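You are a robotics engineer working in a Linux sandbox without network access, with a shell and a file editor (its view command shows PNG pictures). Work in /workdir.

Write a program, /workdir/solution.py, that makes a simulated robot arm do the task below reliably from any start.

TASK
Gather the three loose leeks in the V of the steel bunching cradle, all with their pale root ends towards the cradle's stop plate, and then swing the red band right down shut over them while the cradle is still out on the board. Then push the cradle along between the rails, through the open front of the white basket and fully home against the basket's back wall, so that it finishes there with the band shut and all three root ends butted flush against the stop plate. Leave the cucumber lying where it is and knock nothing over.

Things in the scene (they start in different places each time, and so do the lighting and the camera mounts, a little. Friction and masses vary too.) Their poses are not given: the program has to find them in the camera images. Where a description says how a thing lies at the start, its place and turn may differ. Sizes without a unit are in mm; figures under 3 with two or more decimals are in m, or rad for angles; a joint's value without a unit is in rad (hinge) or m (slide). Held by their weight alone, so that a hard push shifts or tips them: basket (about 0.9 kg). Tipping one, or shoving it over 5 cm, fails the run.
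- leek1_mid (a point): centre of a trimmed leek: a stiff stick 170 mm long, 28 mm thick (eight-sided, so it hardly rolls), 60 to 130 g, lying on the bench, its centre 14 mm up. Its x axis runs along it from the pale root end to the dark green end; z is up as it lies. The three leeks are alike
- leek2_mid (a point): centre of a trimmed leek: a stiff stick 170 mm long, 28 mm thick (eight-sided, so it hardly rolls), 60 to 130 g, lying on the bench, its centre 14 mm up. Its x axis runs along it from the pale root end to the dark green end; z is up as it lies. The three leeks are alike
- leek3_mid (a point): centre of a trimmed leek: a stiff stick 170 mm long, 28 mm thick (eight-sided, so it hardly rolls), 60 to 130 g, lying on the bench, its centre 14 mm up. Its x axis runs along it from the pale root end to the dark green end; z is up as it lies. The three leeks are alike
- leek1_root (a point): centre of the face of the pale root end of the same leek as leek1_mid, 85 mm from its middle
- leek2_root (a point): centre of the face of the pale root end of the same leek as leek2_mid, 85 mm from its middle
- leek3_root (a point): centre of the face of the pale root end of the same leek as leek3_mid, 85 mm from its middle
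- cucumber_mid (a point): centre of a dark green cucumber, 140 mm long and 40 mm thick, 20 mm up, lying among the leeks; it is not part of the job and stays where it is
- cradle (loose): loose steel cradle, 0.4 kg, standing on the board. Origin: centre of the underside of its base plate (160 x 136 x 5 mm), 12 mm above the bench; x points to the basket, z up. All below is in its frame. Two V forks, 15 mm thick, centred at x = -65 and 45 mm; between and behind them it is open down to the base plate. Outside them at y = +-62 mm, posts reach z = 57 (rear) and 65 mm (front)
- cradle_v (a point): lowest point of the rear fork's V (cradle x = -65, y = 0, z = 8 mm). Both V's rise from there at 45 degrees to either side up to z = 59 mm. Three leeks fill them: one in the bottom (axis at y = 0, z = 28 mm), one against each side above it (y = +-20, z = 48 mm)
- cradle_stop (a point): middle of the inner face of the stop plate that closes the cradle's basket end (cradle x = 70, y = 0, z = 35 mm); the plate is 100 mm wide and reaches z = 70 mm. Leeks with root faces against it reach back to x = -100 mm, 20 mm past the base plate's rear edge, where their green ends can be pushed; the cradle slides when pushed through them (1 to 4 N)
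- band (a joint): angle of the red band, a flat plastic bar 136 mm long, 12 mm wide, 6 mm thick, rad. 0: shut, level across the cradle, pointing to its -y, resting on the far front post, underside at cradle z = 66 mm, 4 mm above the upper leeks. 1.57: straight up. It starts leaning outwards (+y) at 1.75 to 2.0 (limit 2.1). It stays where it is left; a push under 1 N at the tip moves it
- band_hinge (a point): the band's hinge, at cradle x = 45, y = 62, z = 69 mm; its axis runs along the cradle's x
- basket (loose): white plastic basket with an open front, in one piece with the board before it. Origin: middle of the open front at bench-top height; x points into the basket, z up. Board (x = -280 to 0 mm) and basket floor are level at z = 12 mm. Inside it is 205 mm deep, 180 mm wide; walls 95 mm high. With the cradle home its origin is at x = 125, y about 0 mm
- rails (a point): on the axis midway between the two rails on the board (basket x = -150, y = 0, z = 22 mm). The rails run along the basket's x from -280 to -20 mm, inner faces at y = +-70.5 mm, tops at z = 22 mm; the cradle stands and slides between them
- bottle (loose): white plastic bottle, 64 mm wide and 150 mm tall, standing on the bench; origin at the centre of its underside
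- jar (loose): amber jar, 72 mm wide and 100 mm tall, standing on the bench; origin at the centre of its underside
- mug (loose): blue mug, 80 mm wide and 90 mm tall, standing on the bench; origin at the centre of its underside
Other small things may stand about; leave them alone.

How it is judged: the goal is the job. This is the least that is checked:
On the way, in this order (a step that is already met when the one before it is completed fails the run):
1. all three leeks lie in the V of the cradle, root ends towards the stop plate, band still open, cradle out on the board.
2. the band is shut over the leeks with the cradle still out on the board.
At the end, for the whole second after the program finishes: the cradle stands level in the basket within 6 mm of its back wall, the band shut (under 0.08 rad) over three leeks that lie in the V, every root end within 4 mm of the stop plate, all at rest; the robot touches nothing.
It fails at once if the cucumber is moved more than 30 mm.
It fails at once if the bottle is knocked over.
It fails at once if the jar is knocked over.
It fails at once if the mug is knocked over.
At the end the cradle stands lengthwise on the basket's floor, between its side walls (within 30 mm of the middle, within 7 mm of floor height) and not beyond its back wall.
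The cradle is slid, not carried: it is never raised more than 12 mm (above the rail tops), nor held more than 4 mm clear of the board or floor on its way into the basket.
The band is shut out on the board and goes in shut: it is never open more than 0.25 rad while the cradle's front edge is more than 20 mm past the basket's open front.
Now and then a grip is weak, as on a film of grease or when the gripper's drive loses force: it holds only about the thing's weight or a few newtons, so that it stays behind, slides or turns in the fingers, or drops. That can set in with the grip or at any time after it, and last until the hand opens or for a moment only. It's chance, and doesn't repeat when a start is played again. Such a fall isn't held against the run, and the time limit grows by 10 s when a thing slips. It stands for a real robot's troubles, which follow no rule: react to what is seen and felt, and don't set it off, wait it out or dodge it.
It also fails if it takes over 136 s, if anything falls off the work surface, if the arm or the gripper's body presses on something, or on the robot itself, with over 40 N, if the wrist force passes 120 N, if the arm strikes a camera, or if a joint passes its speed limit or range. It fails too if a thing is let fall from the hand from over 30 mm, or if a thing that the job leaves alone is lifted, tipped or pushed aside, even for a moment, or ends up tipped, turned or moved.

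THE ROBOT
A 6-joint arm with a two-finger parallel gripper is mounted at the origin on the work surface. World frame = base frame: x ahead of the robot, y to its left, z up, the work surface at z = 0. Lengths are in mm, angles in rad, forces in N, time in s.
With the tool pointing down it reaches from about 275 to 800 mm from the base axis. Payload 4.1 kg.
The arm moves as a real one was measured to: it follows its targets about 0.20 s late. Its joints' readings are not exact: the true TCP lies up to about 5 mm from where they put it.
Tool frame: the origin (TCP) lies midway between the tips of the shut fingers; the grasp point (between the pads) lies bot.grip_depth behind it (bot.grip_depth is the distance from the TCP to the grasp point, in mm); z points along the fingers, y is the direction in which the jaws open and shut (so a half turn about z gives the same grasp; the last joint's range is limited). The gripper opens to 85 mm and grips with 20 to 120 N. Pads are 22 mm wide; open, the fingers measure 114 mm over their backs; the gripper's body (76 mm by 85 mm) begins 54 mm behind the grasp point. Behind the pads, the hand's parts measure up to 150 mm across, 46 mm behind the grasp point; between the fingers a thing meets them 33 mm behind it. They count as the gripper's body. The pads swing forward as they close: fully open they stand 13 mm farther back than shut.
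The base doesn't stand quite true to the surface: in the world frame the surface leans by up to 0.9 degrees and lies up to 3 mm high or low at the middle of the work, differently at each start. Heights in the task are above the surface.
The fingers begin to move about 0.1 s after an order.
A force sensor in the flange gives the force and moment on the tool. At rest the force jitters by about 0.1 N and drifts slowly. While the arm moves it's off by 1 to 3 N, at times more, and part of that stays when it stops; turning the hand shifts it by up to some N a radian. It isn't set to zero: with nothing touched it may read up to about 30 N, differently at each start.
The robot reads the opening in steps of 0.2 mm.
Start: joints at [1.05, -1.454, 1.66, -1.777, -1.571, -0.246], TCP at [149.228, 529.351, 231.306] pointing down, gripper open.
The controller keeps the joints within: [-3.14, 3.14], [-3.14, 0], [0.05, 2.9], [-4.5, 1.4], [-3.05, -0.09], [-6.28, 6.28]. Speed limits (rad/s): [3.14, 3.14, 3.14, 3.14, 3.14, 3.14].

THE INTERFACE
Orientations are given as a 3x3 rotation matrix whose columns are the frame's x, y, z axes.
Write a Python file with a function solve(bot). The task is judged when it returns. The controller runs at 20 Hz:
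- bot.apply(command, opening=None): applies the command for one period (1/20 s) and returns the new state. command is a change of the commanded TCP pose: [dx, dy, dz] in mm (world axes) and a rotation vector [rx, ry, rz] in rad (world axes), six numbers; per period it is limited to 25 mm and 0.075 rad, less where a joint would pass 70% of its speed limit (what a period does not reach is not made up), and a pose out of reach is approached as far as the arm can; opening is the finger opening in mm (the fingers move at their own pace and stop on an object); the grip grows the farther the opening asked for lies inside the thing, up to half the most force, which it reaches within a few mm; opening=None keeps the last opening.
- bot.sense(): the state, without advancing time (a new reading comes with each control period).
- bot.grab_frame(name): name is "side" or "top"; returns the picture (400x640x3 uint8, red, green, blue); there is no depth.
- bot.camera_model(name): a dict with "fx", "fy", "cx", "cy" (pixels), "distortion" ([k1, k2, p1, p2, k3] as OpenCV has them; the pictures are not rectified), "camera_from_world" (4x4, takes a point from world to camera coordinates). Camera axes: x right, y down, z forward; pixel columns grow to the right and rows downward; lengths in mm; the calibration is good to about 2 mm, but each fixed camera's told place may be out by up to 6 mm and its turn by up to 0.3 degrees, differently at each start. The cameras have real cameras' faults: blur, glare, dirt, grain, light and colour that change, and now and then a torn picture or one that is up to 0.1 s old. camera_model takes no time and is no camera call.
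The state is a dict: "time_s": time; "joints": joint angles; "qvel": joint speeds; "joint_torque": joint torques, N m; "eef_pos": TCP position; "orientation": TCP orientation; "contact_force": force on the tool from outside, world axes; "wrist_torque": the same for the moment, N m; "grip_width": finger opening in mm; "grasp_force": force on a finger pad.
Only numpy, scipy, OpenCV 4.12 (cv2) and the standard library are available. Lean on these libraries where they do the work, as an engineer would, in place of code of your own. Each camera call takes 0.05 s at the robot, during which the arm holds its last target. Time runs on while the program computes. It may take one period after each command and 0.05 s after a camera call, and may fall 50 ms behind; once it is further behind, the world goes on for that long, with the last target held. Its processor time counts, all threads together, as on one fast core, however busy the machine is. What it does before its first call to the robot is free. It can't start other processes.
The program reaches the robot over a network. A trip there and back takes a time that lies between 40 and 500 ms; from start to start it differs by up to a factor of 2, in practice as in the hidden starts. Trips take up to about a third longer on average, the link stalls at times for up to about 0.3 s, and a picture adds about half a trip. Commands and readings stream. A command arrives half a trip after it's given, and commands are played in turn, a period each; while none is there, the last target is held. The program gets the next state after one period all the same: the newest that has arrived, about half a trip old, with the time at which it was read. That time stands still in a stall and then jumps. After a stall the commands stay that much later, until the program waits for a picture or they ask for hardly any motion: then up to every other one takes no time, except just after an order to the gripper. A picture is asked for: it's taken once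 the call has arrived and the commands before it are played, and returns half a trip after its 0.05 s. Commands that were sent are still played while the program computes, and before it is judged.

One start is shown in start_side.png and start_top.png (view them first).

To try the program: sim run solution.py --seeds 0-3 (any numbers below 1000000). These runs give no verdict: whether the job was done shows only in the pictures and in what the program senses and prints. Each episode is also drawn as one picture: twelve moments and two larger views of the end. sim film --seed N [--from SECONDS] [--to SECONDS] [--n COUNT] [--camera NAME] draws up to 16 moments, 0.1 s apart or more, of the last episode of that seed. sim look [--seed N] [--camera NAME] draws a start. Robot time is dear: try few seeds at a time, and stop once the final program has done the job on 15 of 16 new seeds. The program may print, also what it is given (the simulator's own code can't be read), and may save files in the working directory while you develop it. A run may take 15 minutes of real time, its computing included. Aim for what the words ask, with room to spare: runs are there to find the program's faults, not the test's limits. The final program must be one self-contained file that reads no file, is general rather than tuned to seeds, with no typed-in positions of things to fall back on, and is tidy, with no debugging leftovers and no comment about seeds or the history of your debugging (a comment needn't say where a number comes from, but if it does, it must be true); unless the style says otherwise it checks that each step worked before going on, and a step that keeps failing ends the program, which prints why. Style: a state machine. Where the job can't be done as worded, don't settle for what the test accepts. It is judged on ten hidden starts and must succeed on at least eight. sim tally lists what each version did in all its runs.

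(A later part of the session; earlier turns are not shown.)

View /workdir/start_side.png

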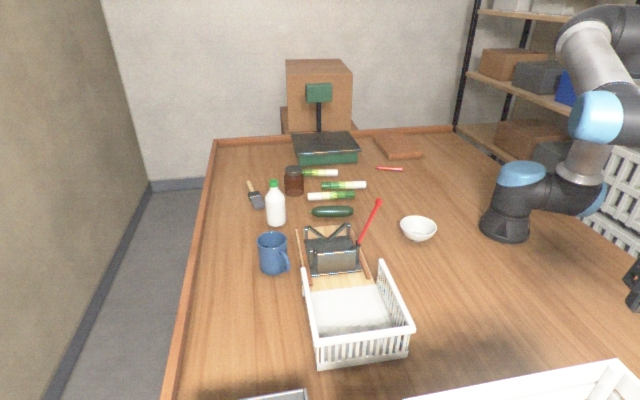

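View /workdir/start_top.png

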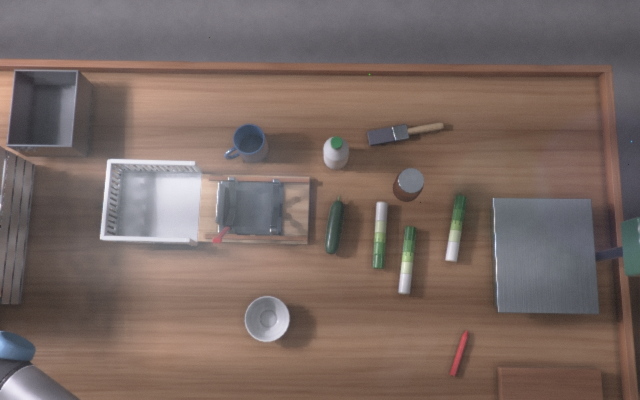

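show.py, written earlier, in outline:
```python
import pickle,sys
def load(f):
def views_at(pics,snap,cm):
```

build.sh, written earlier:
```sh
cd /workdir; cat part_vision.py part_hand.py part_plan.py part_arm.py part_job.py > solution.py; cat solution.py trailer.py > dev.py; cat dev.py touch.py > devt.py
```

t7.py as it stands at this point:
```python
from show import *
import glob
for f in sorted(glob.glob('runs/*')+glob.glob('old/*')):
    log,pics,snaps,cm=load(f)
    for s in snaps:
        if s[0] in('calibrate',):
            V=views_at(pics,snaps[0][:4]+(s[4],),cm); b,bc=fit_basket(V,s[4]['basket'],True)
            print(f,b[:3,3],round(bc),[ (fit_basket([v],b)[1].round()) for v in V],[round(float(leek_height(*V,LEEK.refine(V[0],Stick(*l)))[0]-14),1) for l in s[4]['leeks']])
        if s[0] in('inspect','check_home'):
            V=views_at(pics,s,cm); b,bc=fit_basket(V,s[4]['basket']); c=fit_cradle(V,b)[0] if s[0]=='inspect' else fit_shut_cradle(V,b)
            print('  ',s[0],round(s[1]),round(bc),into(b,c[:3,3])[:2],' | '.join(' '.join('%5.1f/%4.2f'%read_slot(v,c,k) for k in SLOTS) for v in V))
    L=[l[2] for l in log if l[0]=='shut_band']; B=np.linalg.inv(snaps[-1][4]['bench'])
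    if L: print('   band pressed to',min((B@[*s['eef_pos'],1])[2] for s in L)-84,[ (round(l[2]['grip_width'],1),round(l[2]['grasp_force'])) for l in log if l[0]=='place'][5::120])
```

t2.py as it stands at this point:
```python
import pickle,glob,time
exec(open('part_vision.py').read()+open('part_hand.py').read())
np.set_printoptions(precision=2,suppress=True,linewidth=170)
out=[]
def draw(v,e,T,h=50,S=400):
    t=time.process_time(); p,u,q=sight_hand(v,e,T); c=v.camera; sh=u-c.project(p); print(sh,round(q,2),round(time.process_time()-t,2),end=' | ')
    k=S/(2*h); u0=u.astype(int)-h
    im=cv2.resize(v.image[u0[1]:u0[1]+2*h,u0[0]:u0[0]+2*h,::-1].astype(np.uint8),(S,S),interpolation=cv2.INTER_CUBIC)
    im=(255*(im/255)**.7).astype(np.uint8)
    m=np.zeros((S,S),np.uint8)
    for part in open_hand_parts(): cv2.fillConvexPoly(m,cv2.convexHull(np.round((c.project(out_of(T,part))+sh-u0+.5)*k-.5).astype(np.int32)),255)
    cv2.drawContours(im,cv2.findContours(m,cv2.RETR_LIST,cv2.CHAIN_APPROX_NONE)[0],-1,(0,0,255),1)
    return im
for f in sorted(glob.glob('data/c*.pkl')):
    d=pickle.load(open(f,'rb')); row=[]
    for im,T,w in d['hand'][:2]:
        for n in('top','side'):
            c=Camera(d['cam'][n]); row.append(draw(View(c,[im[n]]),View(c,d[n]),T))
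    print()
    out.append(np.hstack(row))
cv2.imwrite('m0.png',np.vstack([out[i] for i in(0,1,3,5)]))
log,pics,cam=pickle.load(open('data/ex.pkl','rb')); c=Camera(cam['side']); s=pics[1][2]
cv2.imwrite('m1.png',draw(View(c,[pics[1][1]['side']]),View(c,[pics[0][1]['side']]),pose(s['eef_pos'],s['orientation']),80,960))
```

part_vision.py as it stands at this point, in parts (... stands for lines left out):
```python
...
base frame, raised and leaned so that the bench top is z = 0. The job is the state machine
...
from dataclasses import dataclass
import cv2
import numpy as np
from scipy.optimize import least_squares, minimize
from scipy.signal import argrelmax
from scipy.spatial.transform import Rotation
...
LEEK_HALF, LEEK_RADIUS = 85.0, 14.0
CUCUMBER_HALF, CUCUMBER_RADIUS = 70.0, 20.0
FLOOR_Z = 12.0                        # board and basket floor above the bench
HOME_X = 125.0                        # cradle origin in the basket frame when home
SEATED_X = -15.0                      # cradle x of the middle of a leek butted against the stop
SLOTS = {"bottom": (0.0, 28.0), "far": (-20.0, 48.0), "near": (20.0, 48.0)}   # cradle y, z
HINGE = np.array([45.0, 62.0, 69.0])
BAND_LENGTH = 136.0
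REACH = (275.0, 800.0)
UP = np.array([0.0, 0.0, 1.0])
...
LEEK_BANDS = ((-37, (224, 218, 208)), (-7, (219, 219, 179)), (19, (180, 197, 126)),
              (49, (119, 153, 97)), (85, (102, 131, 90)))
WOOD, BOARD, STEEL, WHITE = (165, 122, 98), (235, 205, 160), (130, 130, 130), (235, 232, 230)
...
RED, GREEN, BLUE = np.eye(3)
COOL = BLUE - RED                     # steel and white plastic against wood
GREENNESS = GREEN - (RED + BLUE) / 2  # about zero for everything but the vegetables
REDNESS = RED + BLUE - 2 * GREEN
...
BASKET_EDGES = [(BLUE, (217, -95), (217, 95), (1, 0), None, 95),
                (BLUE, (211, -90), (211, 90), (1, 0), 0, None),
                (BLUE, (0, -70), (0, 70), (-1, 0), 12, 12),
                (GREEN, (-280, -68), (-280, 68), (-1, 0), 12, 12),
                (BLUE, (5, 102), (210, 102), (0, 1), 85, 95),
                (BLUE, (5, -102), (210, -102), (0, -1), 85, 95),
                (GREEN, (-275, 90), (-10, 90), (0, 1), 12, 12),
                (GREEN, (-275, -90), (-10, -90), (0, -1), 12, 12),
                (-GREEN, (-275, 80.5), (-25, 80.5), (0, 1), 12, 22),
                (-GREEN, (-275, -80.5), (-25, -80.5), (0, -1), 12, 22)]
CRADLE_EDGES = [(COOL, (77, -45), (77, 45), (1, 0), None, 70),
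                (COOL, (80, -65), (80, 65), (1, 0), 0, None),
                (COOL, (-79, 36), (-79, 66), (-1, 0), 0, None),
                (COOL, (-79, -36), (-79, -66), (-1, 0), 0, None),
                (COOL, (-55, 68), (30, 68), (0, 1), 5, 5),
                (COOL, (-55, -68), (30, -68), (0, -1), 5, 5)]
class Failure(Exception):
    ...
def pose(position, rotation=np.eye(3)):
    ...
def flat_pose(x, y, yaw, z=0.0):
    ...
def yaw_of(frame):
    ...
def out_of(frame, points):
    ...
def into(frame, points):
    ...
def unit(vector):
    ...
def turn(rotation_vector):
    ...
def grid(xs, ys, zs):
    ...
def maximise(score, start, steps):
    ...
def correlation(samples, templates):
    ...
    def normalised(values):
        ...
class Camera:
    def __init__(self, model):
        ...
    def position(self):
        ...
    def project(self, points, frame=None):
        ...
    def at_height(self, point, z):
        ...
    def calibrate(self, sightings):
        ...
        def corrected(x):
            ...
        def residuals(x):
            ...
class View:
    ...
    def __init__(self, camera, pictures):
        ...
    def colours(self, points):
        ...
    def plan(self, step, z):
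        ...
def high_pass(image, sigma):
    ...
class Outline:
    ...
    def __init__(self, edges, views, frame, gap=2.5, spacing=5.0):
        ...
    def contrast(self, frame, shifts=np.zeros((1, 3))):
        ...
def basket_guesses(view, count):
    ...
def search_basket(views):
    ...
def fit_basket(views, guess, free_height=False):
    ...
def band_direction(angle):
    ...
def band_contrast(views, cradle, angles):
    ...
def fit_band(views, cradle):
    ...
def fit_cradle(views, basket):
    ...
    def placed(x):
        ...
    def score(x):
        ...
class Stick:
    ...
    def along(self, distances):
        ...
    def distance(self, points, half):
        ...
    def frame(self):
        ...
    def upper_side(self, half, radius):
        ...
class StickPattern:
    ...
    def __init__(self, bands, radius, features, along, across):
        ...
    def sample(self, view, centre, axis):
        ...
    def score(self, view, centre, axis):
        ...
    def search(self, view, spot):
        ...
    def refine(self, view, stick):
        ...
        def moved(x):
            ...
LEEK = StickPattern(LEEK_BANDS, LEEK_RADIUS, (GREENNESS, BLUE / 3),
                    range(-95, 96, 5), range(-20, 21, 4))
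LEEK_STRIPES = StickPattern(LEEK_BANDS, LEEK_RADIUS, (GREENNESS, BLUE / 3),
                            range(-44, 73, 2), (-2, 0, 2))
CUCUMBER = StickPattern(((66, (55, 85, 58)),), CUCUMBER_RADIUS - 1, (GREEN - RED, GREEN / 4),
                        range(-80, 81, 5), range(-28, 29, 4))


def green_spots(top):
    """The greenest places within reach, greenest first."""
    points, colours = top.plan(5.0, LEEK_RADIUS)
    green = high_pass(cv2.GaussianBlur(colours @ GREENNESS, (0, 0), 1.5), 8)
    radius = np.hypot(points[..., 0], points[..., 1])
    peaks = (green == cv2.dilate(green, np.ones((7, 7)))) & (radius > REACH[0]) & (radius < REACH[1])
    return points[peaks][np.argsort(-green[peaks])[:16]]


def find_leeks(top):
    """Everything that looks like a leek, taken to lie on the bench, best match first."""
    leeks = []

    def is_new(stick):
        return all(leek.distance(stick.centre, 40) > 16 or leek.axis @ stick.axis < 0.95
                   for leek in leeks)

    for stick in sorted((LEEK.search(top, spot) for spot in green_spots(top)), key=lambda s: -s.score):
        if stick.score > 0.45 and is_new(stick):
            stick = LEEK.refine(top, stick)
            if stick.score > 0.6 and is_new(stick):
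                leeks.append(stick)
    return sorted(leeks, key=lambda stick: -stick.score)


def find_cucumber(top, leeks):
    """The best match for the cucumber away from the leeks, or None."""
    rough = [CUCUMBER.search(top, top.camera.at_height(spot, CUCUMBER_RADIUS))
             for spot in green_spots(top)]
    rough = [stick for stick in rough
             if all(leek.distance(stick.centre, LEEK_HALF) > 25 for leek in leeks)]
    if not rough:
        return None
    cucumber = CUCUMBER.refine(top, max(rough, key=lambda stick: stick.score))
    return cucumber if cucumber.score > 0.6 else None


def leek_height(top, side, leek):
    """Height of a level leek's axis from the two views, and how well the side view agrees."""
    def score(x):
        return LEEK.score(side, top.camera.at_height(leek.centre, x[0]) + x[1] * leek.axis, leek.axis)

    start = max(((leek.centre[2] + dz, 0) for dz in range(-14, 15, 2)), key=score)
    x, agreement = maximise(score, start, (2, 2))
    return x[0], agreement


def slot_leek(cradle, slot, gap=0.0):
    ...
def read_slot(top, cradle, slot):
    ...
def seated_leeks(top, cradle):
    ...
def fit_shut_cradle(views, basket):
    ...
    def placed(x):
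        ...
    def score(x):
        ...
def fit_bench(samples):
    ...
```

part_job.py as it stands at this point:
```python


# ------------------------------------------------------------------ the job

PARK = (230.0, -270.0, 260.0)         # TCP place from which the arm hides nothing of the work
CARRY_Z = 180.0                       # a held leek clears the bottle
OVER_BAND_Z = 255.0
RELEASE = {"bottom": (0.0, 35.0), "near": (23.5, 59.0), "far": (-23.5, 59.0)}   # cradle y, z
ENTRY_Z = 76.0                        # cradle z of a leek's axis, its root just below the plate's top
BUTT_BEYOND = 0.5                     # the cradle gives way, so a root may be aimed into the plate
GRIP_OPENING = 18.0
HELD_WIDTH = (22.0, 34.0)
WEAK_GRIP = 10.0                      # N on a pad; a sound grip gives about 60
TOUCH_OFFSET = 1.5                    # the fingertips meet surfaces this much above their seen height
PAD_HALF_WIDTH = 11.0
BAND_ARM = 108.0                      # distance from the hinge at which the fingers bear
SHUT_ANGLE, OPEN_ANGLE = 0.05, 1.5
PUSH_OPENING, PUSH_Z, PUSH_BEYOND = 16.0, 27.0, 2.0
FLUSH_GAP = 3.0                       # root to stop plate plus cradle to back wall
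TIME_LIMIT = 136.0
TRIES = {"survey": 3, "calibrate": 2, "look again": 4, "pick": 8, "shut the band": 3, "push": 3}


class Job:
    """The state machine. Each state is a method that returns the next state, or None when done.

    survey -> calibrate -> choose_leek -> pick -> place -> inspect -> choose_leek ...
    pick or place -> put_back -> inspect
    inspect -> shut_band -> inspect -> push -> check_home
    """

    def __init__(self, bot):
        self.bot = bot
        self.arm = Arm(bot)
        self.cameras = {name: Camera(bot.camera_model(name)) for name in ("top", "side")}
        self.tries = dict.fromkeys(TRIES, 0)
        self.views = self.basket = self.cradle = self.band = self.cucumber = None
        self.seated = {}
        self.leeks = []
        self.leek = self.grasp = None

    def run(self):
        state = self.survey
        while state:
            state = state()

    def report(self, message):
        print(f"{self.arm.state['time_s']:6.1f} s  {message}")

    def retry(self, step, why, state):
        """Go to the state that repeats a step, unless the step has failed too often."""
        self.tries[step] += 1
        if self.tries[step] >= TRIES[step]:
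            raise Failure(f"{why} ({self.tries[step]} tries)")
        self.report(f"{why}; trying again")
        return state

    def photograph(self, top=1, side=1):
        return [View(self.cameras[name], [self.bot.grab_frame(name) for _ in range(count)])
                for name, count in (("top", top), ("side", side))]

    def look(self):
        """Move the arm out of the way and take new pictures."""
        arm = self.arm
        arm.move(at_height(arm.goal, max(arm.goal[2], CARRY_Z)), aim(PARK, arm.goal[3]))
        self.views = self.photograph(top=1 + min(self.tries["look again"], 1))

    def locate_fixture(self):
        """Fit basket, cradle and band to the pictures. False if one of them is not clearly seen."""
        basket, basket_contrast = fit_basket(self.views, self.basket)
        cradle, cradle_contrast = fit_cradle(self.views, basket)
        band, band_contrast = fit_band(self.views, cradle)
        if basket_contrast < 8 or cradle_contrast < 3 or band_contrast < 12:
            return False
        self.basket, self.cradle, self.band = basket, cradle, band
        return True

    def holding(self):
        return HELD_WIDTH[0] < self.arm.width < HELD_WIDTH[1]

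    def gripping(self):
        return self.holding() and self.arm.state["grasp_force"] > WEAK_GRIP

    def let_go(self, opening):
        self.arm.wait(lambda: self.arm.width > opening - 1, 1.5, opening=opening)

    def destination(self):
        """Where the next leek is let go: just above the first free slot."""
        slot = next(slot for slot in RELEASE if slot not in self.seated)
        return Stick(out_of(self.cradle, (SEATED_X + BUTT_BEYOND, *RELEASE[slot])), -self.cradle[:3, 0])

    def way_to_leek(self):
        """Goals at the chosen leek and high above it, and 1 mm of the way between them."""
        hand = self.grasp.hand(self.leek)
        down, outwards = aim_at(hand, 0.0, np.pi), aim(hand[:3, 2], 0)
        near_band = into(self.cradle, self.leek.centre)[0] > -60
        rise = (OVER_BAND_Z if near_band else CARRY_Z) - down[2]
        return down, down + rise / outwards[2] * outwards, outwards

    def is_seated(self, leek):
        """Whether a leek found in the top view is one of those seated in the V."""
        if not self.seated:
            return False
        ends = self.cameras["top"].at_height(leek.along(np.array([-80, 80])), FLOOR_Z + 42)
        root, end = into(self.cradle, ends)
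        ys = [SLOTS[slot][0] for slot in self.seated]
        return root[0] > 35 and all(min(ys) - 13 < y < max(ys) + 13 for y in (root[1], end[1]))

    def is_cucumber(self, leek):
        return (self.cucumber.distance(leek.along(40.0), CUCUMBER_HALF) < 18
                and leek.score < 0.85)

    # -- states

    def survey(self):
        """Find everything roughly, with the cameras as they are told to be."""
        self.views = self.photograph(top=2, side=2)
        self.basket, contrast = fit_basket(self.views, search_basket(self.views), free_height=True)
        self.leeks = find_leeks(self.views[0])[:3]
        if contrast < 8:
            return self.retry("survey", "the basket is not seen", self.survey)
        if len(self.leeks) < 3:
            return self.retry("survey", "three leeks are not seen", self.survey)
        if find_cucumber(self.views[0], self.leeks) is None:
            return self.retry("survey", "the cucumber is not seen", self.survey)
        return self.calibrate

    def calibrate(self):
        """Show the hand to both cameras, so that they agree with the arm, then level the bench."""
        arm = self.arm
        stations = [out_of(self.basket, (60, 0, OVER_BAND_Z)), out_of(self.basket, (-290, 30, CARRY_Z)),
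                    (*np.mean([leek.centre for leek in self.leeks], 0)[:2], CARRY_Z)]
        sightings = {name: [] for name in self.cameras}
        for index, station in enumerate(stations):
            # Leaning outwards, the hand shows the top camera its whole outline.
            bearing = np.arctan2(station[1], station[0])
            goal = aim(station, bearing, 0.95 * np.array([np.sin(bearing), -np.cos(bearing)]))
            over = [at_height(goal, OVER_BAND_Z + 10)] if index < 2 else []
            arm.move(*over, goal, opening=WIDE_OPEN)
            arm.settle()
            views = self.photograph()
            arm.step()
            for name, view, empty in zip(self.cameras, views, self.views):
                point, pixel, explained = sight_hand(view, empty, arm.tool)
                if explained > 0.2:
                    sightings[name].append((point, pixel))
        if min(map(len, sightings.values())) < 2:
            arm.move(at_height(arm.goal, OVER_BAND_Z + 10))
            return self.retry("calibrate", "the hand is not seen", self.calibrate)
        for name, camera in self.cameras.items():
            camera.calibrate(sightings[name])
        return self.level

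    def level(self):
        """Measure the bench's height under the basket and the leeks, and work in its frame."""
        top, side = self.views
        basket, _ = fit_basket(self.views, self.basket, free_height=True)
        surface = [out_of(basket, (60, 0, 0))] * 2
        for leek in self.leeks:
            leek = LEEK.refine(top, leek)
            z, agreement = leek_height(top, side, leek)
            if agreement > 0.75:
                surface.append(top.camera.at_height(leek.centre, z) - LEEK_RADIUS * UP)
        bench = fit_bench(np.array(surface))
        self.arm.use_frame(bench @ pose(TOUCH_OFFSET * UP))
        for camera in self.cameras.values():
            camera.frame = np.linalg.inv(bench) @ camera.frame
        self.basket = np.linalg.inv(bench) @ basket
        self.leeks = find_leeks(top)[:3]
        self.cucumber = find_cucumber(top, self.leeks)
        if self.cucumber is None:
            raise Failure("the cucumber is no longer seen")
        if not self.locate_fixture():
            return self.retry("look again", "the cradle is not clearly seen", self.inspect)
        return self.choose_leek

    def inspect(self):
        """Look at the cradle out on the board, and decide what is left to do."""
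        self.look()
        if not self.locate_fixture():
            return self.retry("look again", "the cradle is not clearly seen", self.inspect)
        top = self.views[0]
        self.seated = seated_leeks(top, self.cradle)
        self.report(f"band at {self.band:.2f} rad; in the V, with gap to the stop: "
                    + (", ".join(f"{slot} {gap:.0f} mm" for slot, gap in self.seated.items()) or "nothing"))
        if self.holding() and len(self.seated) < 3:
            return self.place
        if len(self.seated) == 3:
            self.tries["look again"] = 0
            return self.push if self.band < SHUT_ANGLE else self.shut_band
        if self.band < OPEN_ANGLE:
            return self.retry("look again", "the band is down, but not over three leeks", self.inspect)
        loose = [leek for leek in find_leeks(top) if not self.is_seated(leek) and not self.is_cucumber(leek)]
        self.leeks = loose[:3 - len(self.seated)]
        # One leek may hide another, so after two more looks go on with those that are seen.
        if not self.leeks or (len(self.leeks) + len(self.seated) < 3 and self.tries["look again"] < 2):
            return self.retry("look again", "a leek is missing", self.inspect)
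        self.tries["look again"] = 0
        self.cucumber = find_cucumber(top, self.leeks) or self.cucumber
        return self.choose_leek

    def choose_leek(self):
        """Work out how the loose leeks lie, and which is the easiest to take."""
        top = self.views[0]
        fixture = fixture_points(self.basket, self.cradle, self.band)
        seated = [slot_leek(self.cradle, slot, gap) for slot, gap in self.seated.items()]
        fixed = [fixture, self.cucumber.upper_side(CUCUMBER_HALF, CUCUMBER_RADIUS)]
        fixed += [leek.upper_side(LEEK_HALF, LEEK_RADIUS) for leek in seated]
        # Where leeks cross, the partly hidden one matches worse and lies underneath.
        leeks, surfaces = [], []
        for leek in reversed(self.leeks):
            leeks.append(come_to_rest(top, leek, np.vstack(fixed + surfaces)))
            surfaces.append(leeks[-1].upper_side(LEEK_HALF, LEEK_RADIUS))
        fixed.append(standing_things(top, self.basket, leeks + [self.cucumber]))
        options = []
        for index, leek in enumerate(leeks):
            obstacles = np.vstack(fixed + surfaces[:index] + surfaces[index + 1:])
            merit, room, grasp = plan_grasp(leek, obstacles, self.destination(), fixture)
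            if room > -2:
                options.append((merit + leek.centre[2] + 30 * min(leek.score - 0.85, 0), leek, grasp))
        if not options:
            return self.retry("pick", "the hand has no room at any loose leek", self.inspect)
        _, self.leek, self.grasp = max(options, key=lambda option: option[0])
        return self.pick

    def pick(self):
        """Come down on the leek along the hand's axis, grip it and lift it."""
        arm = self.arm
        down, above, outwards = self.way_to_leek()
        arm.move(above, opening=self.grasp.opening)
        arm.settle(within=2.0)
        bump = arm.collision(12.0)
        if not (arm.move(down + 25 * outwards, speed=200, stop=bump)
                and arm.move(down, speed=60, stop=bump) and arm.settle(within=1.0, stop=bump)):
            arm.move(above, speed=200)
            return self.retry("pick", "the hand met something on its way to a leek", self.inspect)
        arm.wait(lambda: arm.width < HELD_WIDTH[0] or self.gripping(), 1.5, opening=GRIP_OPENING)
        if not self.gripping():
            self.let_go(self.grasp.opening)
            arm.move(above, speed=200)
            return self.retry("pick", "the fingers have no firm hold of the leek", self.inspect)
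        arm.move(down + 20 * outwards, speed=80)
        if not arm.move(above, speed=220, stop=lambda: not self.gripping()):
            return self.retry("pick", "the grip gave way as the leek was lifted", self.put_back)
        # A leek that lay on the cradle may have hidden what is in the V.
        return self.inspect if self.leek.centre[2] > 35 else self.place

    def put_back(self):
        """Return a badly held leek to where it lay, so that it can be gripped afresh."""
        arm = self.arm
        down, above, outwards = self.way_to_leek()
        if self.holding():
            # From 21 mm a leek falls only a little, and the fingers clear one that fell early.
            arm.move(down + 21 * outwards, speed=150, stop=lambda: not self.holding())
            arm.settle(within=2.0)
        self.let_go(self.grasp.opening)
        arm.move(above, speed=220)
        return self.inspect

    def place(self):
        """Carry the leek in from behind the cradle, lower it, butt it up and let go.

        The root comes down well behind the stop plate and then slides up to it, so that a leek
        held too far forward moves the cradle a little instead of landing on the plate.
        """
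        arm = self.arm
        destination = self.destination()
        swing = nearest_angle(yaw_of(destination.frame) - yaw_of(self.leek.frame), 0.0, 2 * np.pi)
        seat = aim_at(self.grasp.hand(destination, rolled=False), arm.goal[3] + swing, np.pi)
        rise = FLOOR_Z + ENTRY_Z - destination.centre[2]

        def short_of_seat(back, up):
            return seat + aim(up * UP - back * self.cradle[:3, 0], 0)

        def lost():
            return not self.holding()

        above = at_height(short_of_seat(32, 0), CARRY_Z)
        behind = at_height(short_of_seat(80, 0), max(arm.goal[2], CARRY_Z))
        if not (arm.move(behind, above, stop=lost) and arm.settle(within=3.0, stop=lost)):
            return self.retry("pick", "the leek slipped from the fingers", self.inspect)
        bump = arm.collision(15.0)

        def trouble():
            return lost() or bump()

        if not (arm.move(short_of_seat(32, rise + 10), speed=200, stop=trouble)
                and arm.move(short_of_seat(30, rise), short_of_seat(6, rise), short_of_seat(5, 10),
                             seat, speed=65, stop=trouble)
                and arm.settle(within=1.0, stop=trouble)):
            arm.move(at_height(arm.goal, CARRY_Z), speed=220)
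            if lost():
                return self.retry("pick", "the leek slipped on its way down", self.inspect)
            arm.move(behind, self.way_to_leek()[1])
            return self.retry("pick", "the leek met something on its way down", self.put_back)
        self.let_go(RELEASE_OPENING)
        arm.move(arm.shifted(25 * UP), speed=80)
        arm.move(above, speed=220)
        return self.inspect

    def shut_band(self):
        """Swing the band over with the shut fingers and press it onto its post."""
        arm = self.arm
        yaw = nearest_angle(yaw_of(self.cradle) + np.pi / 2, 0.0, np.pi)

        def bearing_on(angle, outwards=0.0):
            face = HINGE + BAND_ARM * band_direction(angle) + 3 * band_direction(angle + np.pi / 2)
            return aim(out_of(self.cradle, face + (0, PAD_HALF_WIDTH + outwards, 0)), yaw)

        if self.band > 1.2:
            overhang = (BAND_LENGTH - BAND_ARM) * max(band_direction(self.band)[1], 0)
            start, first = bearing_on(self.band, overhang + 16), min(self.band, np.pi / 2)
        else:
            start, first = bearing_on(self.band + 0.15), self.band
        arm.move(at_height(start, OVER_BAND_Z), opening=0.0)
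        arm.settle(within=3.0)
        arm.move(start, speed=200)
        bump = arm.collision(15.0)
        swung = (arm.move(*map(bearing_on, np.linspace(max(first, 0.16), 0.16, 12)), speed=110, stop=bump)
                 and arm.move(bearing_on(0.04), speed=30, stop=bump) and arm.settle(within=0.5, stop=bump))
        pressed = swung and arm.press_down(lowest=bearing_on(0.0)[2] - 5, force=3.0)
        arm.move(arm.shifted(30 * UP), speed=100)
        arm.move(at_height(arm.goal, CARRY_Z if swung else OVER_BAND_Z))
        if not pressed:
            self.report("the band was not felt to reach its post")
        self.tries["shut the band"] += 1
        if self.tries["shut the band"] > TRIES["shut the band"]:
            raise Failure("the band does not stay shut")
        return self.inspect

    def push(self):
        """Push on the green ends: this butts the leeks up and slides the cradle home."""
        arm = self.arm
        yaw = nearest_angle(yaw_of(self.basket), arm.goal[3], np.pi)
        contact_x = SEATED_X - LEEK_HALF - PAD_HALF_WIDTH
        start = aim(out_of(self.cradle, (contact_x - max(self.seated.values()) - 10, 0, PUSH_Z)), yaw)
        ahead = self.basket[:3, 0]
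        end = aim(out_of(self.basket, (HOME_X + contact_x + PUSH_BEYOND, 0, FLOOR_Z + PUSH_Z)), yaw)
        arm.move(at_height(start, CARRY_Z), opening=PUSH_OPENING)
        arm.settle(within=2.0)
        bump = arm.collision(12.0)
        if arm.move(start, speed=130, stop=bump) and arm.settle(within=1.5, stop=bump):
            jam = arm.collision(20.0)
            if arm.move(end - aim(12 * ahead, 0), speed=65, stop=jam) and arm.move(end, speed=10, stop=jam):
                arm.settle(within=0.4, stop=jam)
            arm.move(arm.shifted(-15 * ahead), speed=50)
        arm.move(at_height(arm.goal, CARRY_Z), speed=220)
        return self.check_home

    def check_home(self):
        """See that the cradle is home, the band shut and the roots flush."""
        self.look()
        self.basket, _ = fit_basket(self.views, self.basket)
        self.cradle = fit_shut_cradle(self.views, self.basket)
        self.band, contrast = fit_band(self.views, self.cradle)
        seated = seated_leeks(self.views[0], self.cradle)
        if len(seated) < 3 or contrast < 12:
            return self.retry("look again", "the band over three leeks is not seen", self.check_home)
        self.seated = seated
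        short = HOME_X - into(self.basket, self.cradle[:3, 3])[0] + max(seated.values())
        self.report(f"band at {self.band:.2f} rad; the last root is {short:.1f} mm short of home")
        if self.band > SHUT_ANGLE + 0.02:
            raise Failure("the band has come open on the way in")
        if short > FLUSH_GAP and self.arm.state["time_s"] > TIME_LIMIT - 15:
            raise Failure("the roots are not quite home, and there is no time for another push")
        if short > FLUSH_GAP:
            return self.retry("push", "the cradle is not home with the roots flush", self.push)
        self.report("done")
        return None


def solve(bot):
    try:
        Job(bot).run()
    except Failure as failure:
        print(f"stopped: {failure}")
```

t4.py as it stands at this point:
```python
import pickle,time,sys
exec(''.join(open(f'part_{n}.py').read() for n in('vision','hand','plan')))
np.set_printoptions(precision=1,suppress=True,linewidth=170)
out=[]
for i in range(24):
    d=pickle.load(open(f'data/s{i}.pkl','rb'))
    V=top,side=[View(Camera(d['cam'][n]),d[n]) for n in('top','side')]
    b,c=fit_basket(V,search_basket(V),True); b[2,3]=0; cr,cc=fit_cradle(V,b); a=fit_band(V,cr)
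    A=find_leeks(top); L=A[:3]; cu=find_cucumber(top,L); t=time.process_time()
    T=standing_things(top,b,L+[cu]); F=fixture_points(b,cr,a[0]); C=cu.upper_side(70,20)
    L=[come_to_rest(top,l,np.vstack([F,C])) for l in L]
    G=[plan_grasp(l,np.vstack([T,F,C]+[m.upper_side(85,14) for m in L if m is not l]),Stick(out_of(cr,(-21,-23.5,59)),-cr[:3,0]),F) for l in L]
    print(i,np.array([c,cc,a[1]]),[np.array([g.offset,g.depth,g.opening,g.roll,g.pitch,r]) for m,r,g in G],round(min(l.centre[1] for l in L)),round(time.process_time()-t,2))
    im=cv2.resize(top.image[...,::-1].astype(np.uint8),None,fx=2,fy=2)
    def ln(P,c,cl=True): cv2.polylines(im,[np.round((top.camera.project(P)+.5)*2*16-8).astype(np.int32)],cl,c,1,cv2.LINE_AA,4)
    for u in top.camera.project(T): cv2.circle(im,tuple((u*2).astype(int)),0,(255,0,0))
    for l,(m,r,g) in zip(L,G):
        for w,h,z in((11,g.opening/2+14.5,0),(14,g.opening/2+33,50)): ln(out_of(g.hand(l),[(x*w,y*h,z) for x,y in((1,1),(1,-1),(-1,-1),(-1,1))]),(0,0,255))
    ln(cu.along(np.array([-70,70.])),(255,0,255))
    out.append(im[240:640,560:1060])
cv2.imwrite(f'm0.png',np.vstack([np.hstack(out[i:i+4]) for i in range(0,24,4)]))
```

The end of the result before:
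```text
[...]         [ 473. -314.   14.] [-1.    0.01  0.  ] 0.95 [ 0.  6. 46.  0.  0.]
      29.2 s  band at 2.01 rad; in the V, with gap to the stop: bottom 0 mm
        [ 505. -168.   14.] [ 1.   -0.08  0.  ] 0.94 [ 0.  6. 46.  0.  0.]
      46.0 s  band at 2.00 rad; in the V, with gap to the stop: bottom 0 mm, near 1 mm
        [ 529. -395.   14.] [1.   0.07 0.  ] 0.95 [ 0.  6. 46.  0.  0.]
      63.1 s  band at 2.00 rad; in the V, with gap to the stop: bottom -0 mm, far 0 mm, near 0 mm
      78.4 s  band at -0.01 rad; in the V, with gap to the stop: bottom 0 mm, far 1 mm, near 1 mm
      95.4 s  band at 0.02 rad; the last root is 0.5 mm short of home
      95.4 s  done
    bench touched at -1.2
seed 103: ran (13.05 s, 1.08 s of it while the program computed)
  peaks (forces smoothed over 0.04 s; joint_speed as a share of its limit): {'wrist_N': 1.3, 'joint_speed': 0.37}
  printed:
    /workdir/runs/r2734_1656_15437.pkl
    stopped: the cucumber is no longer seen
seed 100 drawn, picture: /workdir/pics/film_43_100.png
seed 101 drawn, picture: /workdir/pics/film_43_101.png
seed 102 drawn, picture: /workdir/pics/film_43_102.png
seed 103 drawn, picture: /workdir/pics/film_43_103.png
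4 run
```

```bash
cd /workdir; cat > t8.py <<'E'
from show import *
import glob
out=[]
for f in sorted(glob.glob('runs/*')+glob.glob('old/*')):
    log,pics,snaps,cm=load(f)
    C={n:Camera(cm[n]) for n in cm}; o=[]
    for tag,n,k,p in pics:
        if tag=='calibrate':
            e=View(C[n],[q[3] for q in pics if q[0]=='survey' and q[1]==n]); s=log[k][2]
            T=pose(s['eef_pos'],s['orientation']); pt,u,q=sight_hand(View(C[n],[p]),e,T)
            c=Camera(cm[n]); c.frame=snaps[1][4]['cams'][n]
            o.append('%s %s %.2f r%s'%(n[0],(u-C[n].project(pt)).round(1),q,(u-c.project(pt)).round(1)))
    print(f); print('  ',' '.join(o[::2])); print('  ',' '.join(o[1::2]))
    s=snaps[1]; V=[View(Camera(cm[n]),[q[3] for q in pics if q[0]=='survey' and q[1]==n]) for n in('top','side')]
    for v,n in zip(V,('top','side')): v.camera.frame=s[4]['cams'][n]
    b,bc=fit_basket(V,s[4]['basket'],True); L=find_leeks(V[0]); cu=find_cucumber(V[0],L[:3])
    print('  ',b[:3,3],round(bc),[np.array([l.centre[1],*leek_height(*V,l)])-[0,14,0] for l in L[:3]],np.array([l.score for l in L]),cu and round(cu.score,2))
    Ls=[l[2] for l in log if l[0]=='shut_band']; B=np.linalg.inv(snaps[-1][4]['bench'])
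    if Ls: print('   band pressed to',min((B@[*s['eef_pos'],1])[2] for s in Ls)-84,'bench',snaps[-1][4]['bench'][2]*[1000,1000,1,1])
    if 'r2734' in f: cv2.imwrite('m0.png',np.vstack([cv2.resize(v.image[100:340,150:550,::-1],None,fx=3,fy=3) for v in V]))
E
python3 t8.py | sed 's/array//g'
```

View /workdir/m0.png

```text
old/r2613_1555_15686.pkl
   t [0.  4.2] 0.46 r[0.  0.2] t [-0.2  3.3] 0.67 r[-0.1 -0.1] t [-0.3  3.1] 0.70 r[ 0.  -0.1]
   s [-1.7 -0.3] 0.26 r[-0.  -0.1] s [-1.5  0.2] 0.64 r[-0.4  0.4] s [-0.4 -0.6] 0.47 r[ 0.5 -0.3]
   [548.45 133.06  -3.88] 24 [([-305.52,    0.07,    0.94]), ([-475.61,    1.02,    0.92]), ([-214.98,   -0.27,    0.91])] [0.92 0.91 0.89 0.61] 0.89
   band pressed to 1.3202632099027056 bench [-0.94 -6.8   1.   -1.64]
old/r2708_1544_15665.pkl
   t [-0.7 -2.9] 0.64 r[0.  0.1] t [-0.9 -3.3] 0.74 r[-0.1 -0.1] t [-0.9 -3.2] 0.69 r[ 0. -0.]
   s [-2.6  3.9] 0.23 r[-0.2  0.1] s [-1.5  3.2] 0.63 r[-0.4  0.5] s [1.5 1.3] 0.37 r[ 2.  -0.8]
   [490.97 149.3    2.05] 49 [([-514.65,   -4.96,    0.88]), ([-370.8 ,   -2.85,    0.91]), ([-284.1 ,   -1.74,    0.93])] [0.95 0.94 0.91 0.67] 0.89
   band pressed to 2.843692841702932 bench [-0.5   9.14  1.    0.69]
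old/r2783_1640_15713.pkl
   t [0.6 2.1] 0.68 r[ 0.2 -0.1] t [-0.4  2.2] 0.72 r[-0.1 -0.1] t [-0.6  2.7] 0.70 r[-0.1  0.2]
   s [-0.5  2.4] 0.40 r[-0.1  0. ] s [-0.2  1.7] 0.44 r[ 0.  -0.2] s [-0.1  2. ] 0.44 r[0.1 0.2]
   [591.68  73.14   3.64] 36 [([-338.21,    7.87,    0.77]), ([-243.32,    7.9 ,    0.85]), ([-467.02,    8.41,    0.94])] [0.93 0.93 0.92 0.76] 0.89
   band pressed to 0.14415757442141341 bench [-2.23 -8.45  1.    6.04]
old/r2829_1538_15658.pkl
   t [-4.3  2.6] 0.48 r[ 0.1 -0. ] t [-4.5  2.7] 0.32 r[0.1 0.2] t [-5.1  2.4] 0.56 r[-0.2 -0.1]
   s [-0.3  1.7] 0.35 r[-0.3  0. ] s [1.1 1.3] 0.55 r[ 0.4 -0. ] s [1.5 0.5] 0.14 r[ 0.6 -0.8]
   [499.05 205.45   0.05] 30 [([-158.89,    6.98,    0.91]), ([-458.32,    8.25,    0.89]), ([-247.36,    6.35,    0.81])] [0.96 0.95 0.92 0.71 0.69 0.63] 0.93
   band pressed to 1.2264860050906066 bench [  1.26 -14.04   1.     2.16]
old/r3172_1733_15609.pkl
   t [0.9 2.5] 0.62 r[0.1 0.3] t [0.5 1.1] 0.74 r[-0.1 -0.1] t [0.5 0.6] 0.66 r[ 0.  -0.1]
   s [1.6 2.4] 0.48 r[-0.2  0.2] s [1.8 1.2] 0.50 r[-0.3  0.3] s [ 3.6 -0.4] 0.33 r[ 1.3 -0.8]
   [583.48 180.14   3.47] 37 [([-340.52,    3.47,    0.46]), ([-196.28,    6.71,    0.83]), ([-437.05,    3.73,    0.9 ])] [0.96 0.95 0.95 0.71] 0.91
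   band pressed to 1.4206068849691462 bench [-5.03 -0.52  1.    7.09]
runs/r2564_1534_15313.pkl
   t [0.3 0.6] 0.61 r[0.1 0.1] t [-0.4  0.1] 0.75 r[-0.1  0.1] t [-0.5 -0.4] 0.69 r[ 0.  -0.2]
   s [0.4 0.7] 0.29 r[-0.3  0.3] s [ 1.9 -0.6] 0.59 r[ 1.  -0.5] s [ 0.8 -0.2] 0.35 r[-0.2  0. ]
   [565.61 131.93  -1.53] 34 [([-481.87,    1.24,    0.9 ]), ([-215.11,    0.92,    0.9 ]), ([-306.61,    1.54,    0.9 ])] [0.95 0.95 0.95 0.73] 0.92
   band pressed to -0.4848807825272132 bench [-1.14 -4.31  1.    1.63]
runs/r2725_1870_15748.pkl
   t [-2.4 -1.7] 0.66 r[0.  0.1] t [-2.6 -2.3] 0.79 r[-0.1 -0.1] t [-2.7 -2.3] 0.69 r[-0. -0.]
   s [-1.4 -0.6] 0.28 r[-0.3  0.2] s [-0.3 -0.8] 0.68 r[-0.2  0.3] s [ 2.9 -2.7] 0.33 r[ 2.6 -1.4]
   [508.4  160.44   3.42] 37 [([-394.53,   -1.65,    0.93]), ([-168.03,    1.33,    0.91]), ([-314.5 ,   -0.82,    0.92])] [0.95 0.95 0.95 0.74 0.69] 0.93
   band pressed to -1.1965908465757735 bench [-0.33  7.61  1.    3.44]
runs/r2734_1656_15437.pkl
   t [-4.8  0.5] 0.36 r[0.1 0. ] t [-5.4  0.4] 0.77 r[-0.1  0.1] t [-5.8 -0. ] 0.70 r[-0.1 -0.1]
   s [3.1 0.6] 0.40 r[-0.1  0. ] s [2.6 0.5] 0.39 r[-0.3  0.4] s [ 3.8 -0.7] 0.57 r[ 0.8 -0.6]
   [554.89 177.68  -2.52] 35 [([-472.65,   -3.92,    0.91]), ([-323.89,   -2.43,    0.93]), ([-157.33,   -1.42,    0.93])] [0.94 0.93 0.91] 0.64
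runs/r3033_1767_15625.pkl
   t [4.3 2.1] 0.53 r[0.1 0.1] t [3.4 1.4] 0.70 r[-0.1  0.1] t [3.3 1. ] 0.77 r[ 0.  -0.2]
   s [-0.9  2.4] 0.41 r[-0.1  0.1] s [-0.5  1.4] 0.48 r[0.  0.1] s [-0.5  0.7] 0.20 r[ 0.  -0.3]
   [588.6  181.37   0.69] 36 [([-243.31,    5.4 ,    0.9 ]), ([-177.69,    3.75,    0.88]), ([-398.75,    5.37,    0.91])] [0.96 0.96 0.95 0.69 0.63] 0.91
   band pressed to -1.7621336078147323 bench [-1.61 -7.23  1.    5.03]
[ WARN:0@4.620] global loadsave.cpp:1063 imwrite_ Unsupported depth image for selected encoder is fallbacked to CV_8U.
```

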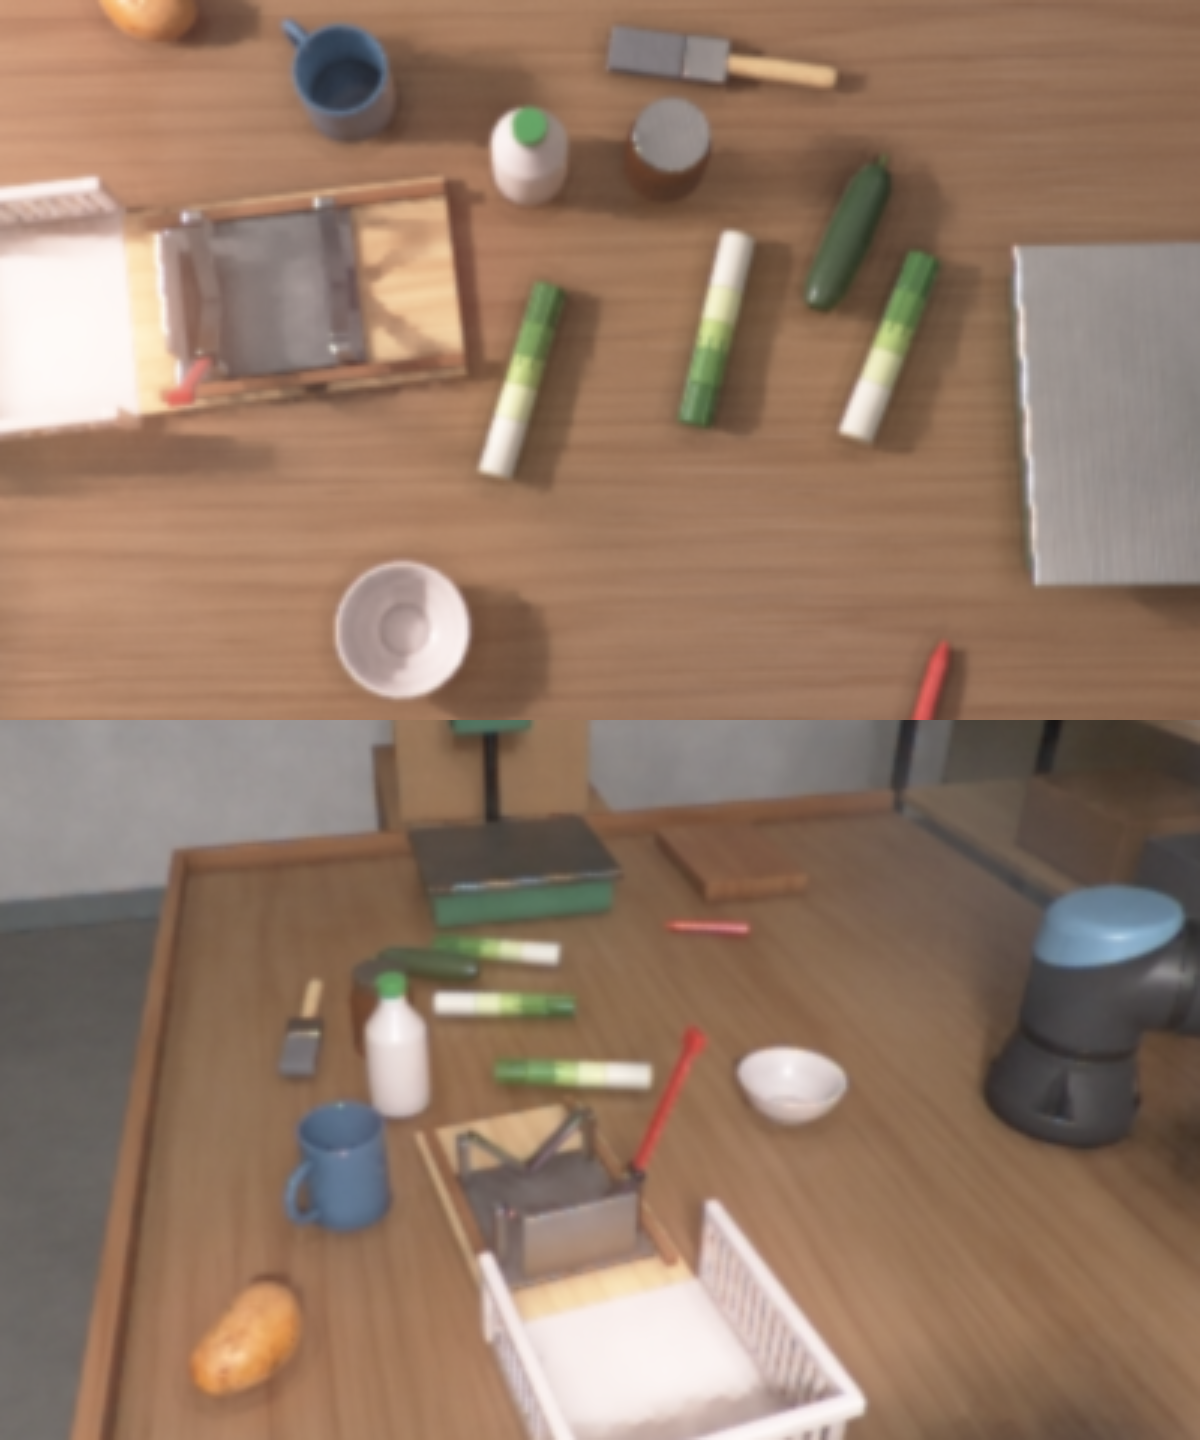

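```bash
cd /workdir; python3 - <<'E'
s=open('part_vision.py').read()
a=s.index('def green_spots'); b=s.index('def find_leeks')
s=s[:a]+'''def strongest_spots(top, feature, z, count, away_from=()):
    """The places about within reach where a colour feature stands out most."""
    points, colours = top.plan(5.0, z)
    strength = high_pass(cv2.GaussianBlur(colours @ feature, (0, 0), 1.8), 8)
    radius = np.hypot(points[..., 0], points[..., 1])
    peaks = strength == cv2.dilate(strength, np.ones((7, 7)))
    peaks &= (radius > REACH[0]) & (radius < REACH[1] + 60)
    spots = points[peaks][np.argsort(-strength[peaks])]
    for leek in away_from:
        spots = spots[leek.distance(spots, LEEK_HALF) > 20]
    return spots[:count]


'''+s[b:]
s=s.replace('''    for stick in sorted((LEEK.search(top, spot) for spot in green_spots(top)), key=lambda s: -s.score):
''','''    rough = [LEEK.search(top, spot) for spot in strongest_spots(top, GREENNESS, LEEK_RADIUS, 16)]
    for stick in sorted(rough, key=lambda stick: -stick.score):
''')
a=s.index('    rough = [CUCUMBER.search'); b=s.index('def leek_height')
s=s[:a]+'''    spots = strongest_spots(top, GREEN - RED, CUCUMBER_RADIUS, 16, away_from=leeks)
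    rough = sorted((CUCUMBER.search(top, spot) for spot in spots), key=lambda stick: -stick.score)
    fits = [CUCUMBER.refine(top, stick) for stick in rough[:3]]
    fits = [stick for stick in fits if stick.score > 0.7
            and all(leek.distance(stick.centre, 40) > 15 for leek in leeks)]
    return max(fits, key=lambda stick: stick.score, default=None)


'''+s[b:]
open('part_vision.py','w').write(s)
s=open('part_job.py').read()
s=s.replace('''        if find_cucumber(self.views[0], self.leeks) is None:
''','''        self.cucumber = find_cucumber(self.views[0], self.leeks)
        if self.cucumber is None:
''').replace('''        self.cucumber = find_cucumber(top, self.leeks)
        if self.cucumber is None:
            raise Failure("the cucumber is no longer seen")
''','''        self.cucumber = CUCUMBER.refine(top, self.cucumber)
''').replace('''        self.cucumber = find_cucumber(top, self.leeks) or self.cucumber
''','''        self.cucumber = CUCUMBER.refine(top, self.cucumber)
''').replace("self.leeks = find_leeks(top)[:3]\n        self.cucumber = CUC","self.leeks = [LEEK.refine(top, leek) for leek in self.leeks]\n        self.cucumber = CUC")
open('part_job.py','w').write(s)
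E
sh build.sh; cat > t9.py <<'E'
from show import *
import glob
for i in range(24):
    d=pickle.load(open(f'data/s{i}.pkl','rb')); top=View(Camera(d['cam']['top']),d['top']); L=find_leeks(top); print(round(L[2].score,2),round(find_cucumber(top,L[:3]).score,2),end='; ')
print()
R={}
for f in sorted(glob.glob('runs/*')+glob.glob('old/*')):
    log,pics,snaps,cm=load(f); S={n:[] for n in cm}
    for tag,n,k,p in pics:
        if tag=='calibrate':
            c=Camera(cm[n]); e=View(c,[q[3] for q in pics if q[0]=='survey' and q[1]==n]); s=log[k][2]
            S[n].append(sight_hand(View(c,[p]),e,pose(s['eef_pos'],s['orientation'])))
    low=lambda tag:min((l[2]['eef_pos'] for l in log if l[0]==tag),key=lambda p:p[2],default=None)
    pb,pt=low('shut_band'),low('touch')
    for name,idx in(('all',[0,1,2]),('01',[0,1]),('1',[1])):
        V=[View(Camera(cm[n]),[q[3] for q in pics if q[0]=='survey' and q[1]==n]) for n in('top','side')]
        V[0].camera.calibrate([x[:2] for x in S['top']]); V[1].camera.calibrate([S['side'][i][:2] for i in idx])
        b,_=fit_basket(V,snaps[0][4]['basket'],True); surf=[out_of(b,(60,0,0))]*2; L=find_leeks(V[0])[:3]
        for l in L:
            z,a=leek_height(*V,l)
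            if a>.75: surf.append(V[0].camera.at_height(l.centre,z)-14*UP)
        B=fit_bench(np.array(surf))
        R.setdefault(name,[]).append([np.nan if pb is None else into(B,pb)[2]-84,np.nan if pt is None else into(B,pt)[2]])
    print(round(find_cucumber(V[0],L).score,2),end=' ')
for k,v in R.items(): print(k);print(np.array(v).T,np.nanmean(v,0),np.nanstd(v,0))
E
python3 t9.py
```

```text
0.89 0.89; 0.92 0.93; 0.94 0.9; 0.92 0.89; 0.91 0.89; 0.92 0.89; 0.95 0.91; 0.92 0.91; 0.94 0.9; 0.93 0.91; 0.93 0.88; 0.93 0.91; 0.89 0.89; 0.92 0.91; 0.91 0.89; 0.92 0.9; 0.94 0.9; 0.94 0.87; 0.89 0.88; 0.93 0.87; 0.93 0.9; 0.95 0.91; 0.94 0.92; 0.95 0.92; 
0.89 0.89 0.89 0.93 0.91 0.92 0.93 0.91 0.91 all
[[ 1.48  3.08 -0.1   0.62  1.62  1.02  0.29   nan -0.26]
 [ 0.53  2.69   nan   nan   nan -0.47  0.16   nan -2.24]] [0.97 0.13] [1.02 1.59]
01
[[ 0.61  1.57  0.03  0.18  0.91  1.07 -1.24   nan -0.75]
 [-0.81 -0.75   nan   nan   nan -0.39 -3.02   nan -3.48]] [ 0.3  -1.69] [0.88 1.29]
1
[[-0.33  2.37  0.65  1.4   2.23  1.89  0.59   nan -0.03]
 [-1.24 -0.67   nan   nan   nan  0.09 -3.3    nan -3.42]] [ 1.1  -1.71] [0.96 1.41]
```

```bash
cd /workdir; python3 - <<'E'
s=open('part_job.py').read()
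a=s.index('    def photograph'); b=s.index('    def look(')
s=s[:a]+'''    def view(self, name, pictures=1):
        return View(self.cameras[name], [self.bot.grab_frame(name) for _ in range(pictures)])

'''+s[b:]
s=s.replace('self.views = self.photograph(top=1 + min(self.tries["look again"], 1))','self.views = [self.view("top", 2 if self.tries["look again"] else 1), self.view("side")]')
s=s.replace('self.views = self.photograph(top=2, side=2)','self.views = [self.view("top", 2), self.view("side", 2)]')
a=s.index('        stations = ['); b=s.index('        for name, camera in self.cameras.items():\n            camera.calibrate')
s=s[:a]+'''        among_leeks = np.mean([leek.centre for leek in self.leeks], 0)
        # Over the leeks the side camera sees the hand against the dark weighing scale.
        stations = [(out_of(self.basket, (60, 0, OVER_BAND_Z)), OVER_BAND_Z, ("top", "side")),
                    (out_of(self.basket, (-290, 30, CARRY_Z)), OVER_BAND_Z, ("top", "side")),
                    ((*among_leeks[:2], CARRY_Z), CARRY_Z, ("top",))]
        empty = dict(zip(self.cameras, self.views))
        sightings = {name: [] for name in self.cameras}
        for place, travel_z, names in stations:
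            # Leaning outwards, the hand shows the top camera its whole outline.
            bearing = np.arctan2(place[1], place[0])
            goal = aim(place, bearing, 0.95 * np.array([np.sin(bearing), -np.cos(bearing)]))
            arm.move(at_height(goal, travel_z + 10), goal, opening=WIDE_OPEN)
            arm.settle()
            views = {name: self.view(name) for name in names}
            arm.step()
            for name, view in views.items():
                point, pixel, explained = sight_hand(view, empty[name], arm.tool)
                if explained > 0.22:
                    sightings[name].append((point, pixel))
        if len(sightings["top"]) < 2 or not sightings["side"]:
            arm.move(at_height(arm.goal, OVER_BAND_Z + 10))
            return self.retry("calibrate", "the hand is not seen", self.calibrate)
'''+s[b:]
s=s.replace('''TOUCH_OFFSET = 1.5                    # the fingertips meet surfaces this much above their seen height''','''# How much higher the bench is found by touch than by sight, at the basket and at the leeks.
TOUCH_AT_BASKET, TOUCH_AT_LEEKS = 1.0, -1.0''')
s=s.replace('''        surface = [out_of(basket, (60, 0, 0))] * 2
''','''        seen = [out_of(basket, (60, 0, 0))] * 2
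''').replace('surface.append(top.camera','seen.append(top.camera')
s=s.replace('''        bench = fit_bench(np.array(surface))
        self.arm.use_frame(bench @ pose(TOUCH_OFFSET * UP))
''','''        bench = fit_bench(np.array(seen))
        self.arm.use_frame(bench)
''')
s=s.replace('''# How much higher the bench is found by touch than by sight, at the basket and at the leeks.
TOUCH_AT_BASKET, TOUCH_AT_LEEKS = 1.0, -1.0''','''LEEK_SEEN_HIGH = 1.5                  # the two views put a leek about this much above where it is felt''')
s=s.replace('- LEEK_RADIUS * UP)','- (LEEK_RADIUS + LEEK_SEEN_HIGH) * UP)')
s=s.replace('bearing_on(0.04), speed=30','bearing_on(0.045), speed=30')
open('part_job.py','w').write(s)
E
sh build.sh; cat > drop.py <<'E'

_ap=_Rec.apply
def _apply(s,c,o=None):
    if not hasattr(s,'n'):
        s.n=0; s.k=0; s.done=False; s.last=None; s.prev=''
        r=np.random.default_rng(int(abs(s.b.camera_model('top')['camera_from_world'][0,3])*1000)); s.which=r.integers(1,4); s.when=r.integers(LO,HI)
    if s.tag=='place' and s.prev!='place': s.n+=1; s.k=0
    s.prev=s.tag; s.k+=1
    if s.tag=='place' and s.n==s.which and s.k>=s.when and not s.done:
        s.done=True; s.left=6; print('DROP leek',s.n,'step',s.k)
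    if getattr(s,'left',0)>0:
        s.left-=1; o=31.0 if s.left else GRIP_OPENING
    return _ap(s,c,o)
_Rec.apply=_apply
E
(cat dev.py; echo "LO,HI=12,55"; cat drop.py) > devd.py; mv runs/* old/; sim run devd.py --seeds 103-104
```

```text
seed 103: ran (100.07 s, 2.24 s of it while the program computed)
  peaks (forces smoothed over 0.04 s; joint_speed as a share of its limit): {'wrist_N': 7.47, 'joint_speed': 0.58}
  printed:
    /workdir/runs/r2734_1656_15437.pkl
        [ 533. -324.   14.] [-0.97  0.24  0.  ] 0.93 [ 0.  6. 46.  0.  0.]
    DROP leek 1 step 24
      18.8 s  the leek slipped from the fingers; trying again
      20.4 s  band at 1.94 rad; in the V, with gap to the stop: nothing
      20.4 s  a leek is missing; trying again
      21.9 s  band at 1.94 rad; in the V, with gap to the stop: nothing
      21.9 s  a leek is missing; trying again
      23.8 s  band at 1.94 rad; in the V, with gap to the stop: nothing
        [ 569. -112.   25.] [-0.55 -0.83 -0.12] 0.87 [10.  2. 46.  0.  0.]
      38.9 s  band at 1.94 rad; in the V, with gap to the stop: bottom 4 mm
        [ 517. -473.   14.] [ 0.91 -0.41  0.  ] 0.94 [ 0.  6. 46.  0.  0.]
      54.7 s  band at 1.94 rad; in the V, with gap to the stop: bottom 3 mm, near 2 mm
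        [ 493. -157.   14.] [ 0.95 -0.31  0.  ] 0.91 [ 0.  6. 46.  0.  0.]
      69.6 s  band at 1.95 rad; in the V, with gap to the stop: bottom 4 mm, far 2 mm, near 2 mm
      81.6 s  band at 0.02 rad; in the V, with gap to the stop: bottom 4 mm, far 3 mm, near 3 mm
      97.6 s  band at 0.02 rad; the last root is 2.0 mm short of home
      97.6 s  done
seed 104: ran (99.87 s, 1.93 s of it while the program computed)
  peaks (forces smoothed over 0.04 s; joint_speed as a share of its limit): {'wrist_N': 8.06, 'joint_speed': 0.57}
  printed:
    /workdir/runs/r3078_1715_15458.pkl
        [ 545. -198.   14.] [-1.    0.08  0.  ] 0.94 [ 0.  6. 46.  0.  0.]
      26.4 s  band at 1.90 rad; in the V, with gap to the stop: bottom 0 mm
        [ 517. -288.   14.] [ 0.99 -0.12  0.  ] 0.95 [ 0.  6. 46.  0.  0.]
    DROP leek 2 step 14
      35.7 s  the leek slipped from the fingers; trying again
      37.0 s  band at 1.90 rad; in the V, with gap to the stop: bottom 0 mm
        [ 486. -404.   14.] [ 0.99 -0.13  0.  ] 0.94 [ 0.  6. 46.  0.  0.]
      52.7 s  band at 1.90 rad; in the V, with gap to the stop: bottom 0 mm, near 0 mm
        [ 504. -195.   14.] [ 0.7  -0.72  0.  ] 0.95 [ 0.  6. 46.  0.  0.]
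      67.4 s  band at 1.90 rad; in the V, with gap to the stop: bottom 0 mm, far 0 mm, near 0 mm
      80.5 s  band at 0.00 rad; in the V, with gap to the stop: bottom 0 mm, far 0 mm, near 0 mm
      97.2 s  band at 0.02 rad; the last root is 0.2 mm short of home
      97.2 s  done
seed 103 drawn, picture: /workdir/pics/film_45_103.png
seed 104 drawn, picture: /workdir/pics/film_45_104.png
2 run
```

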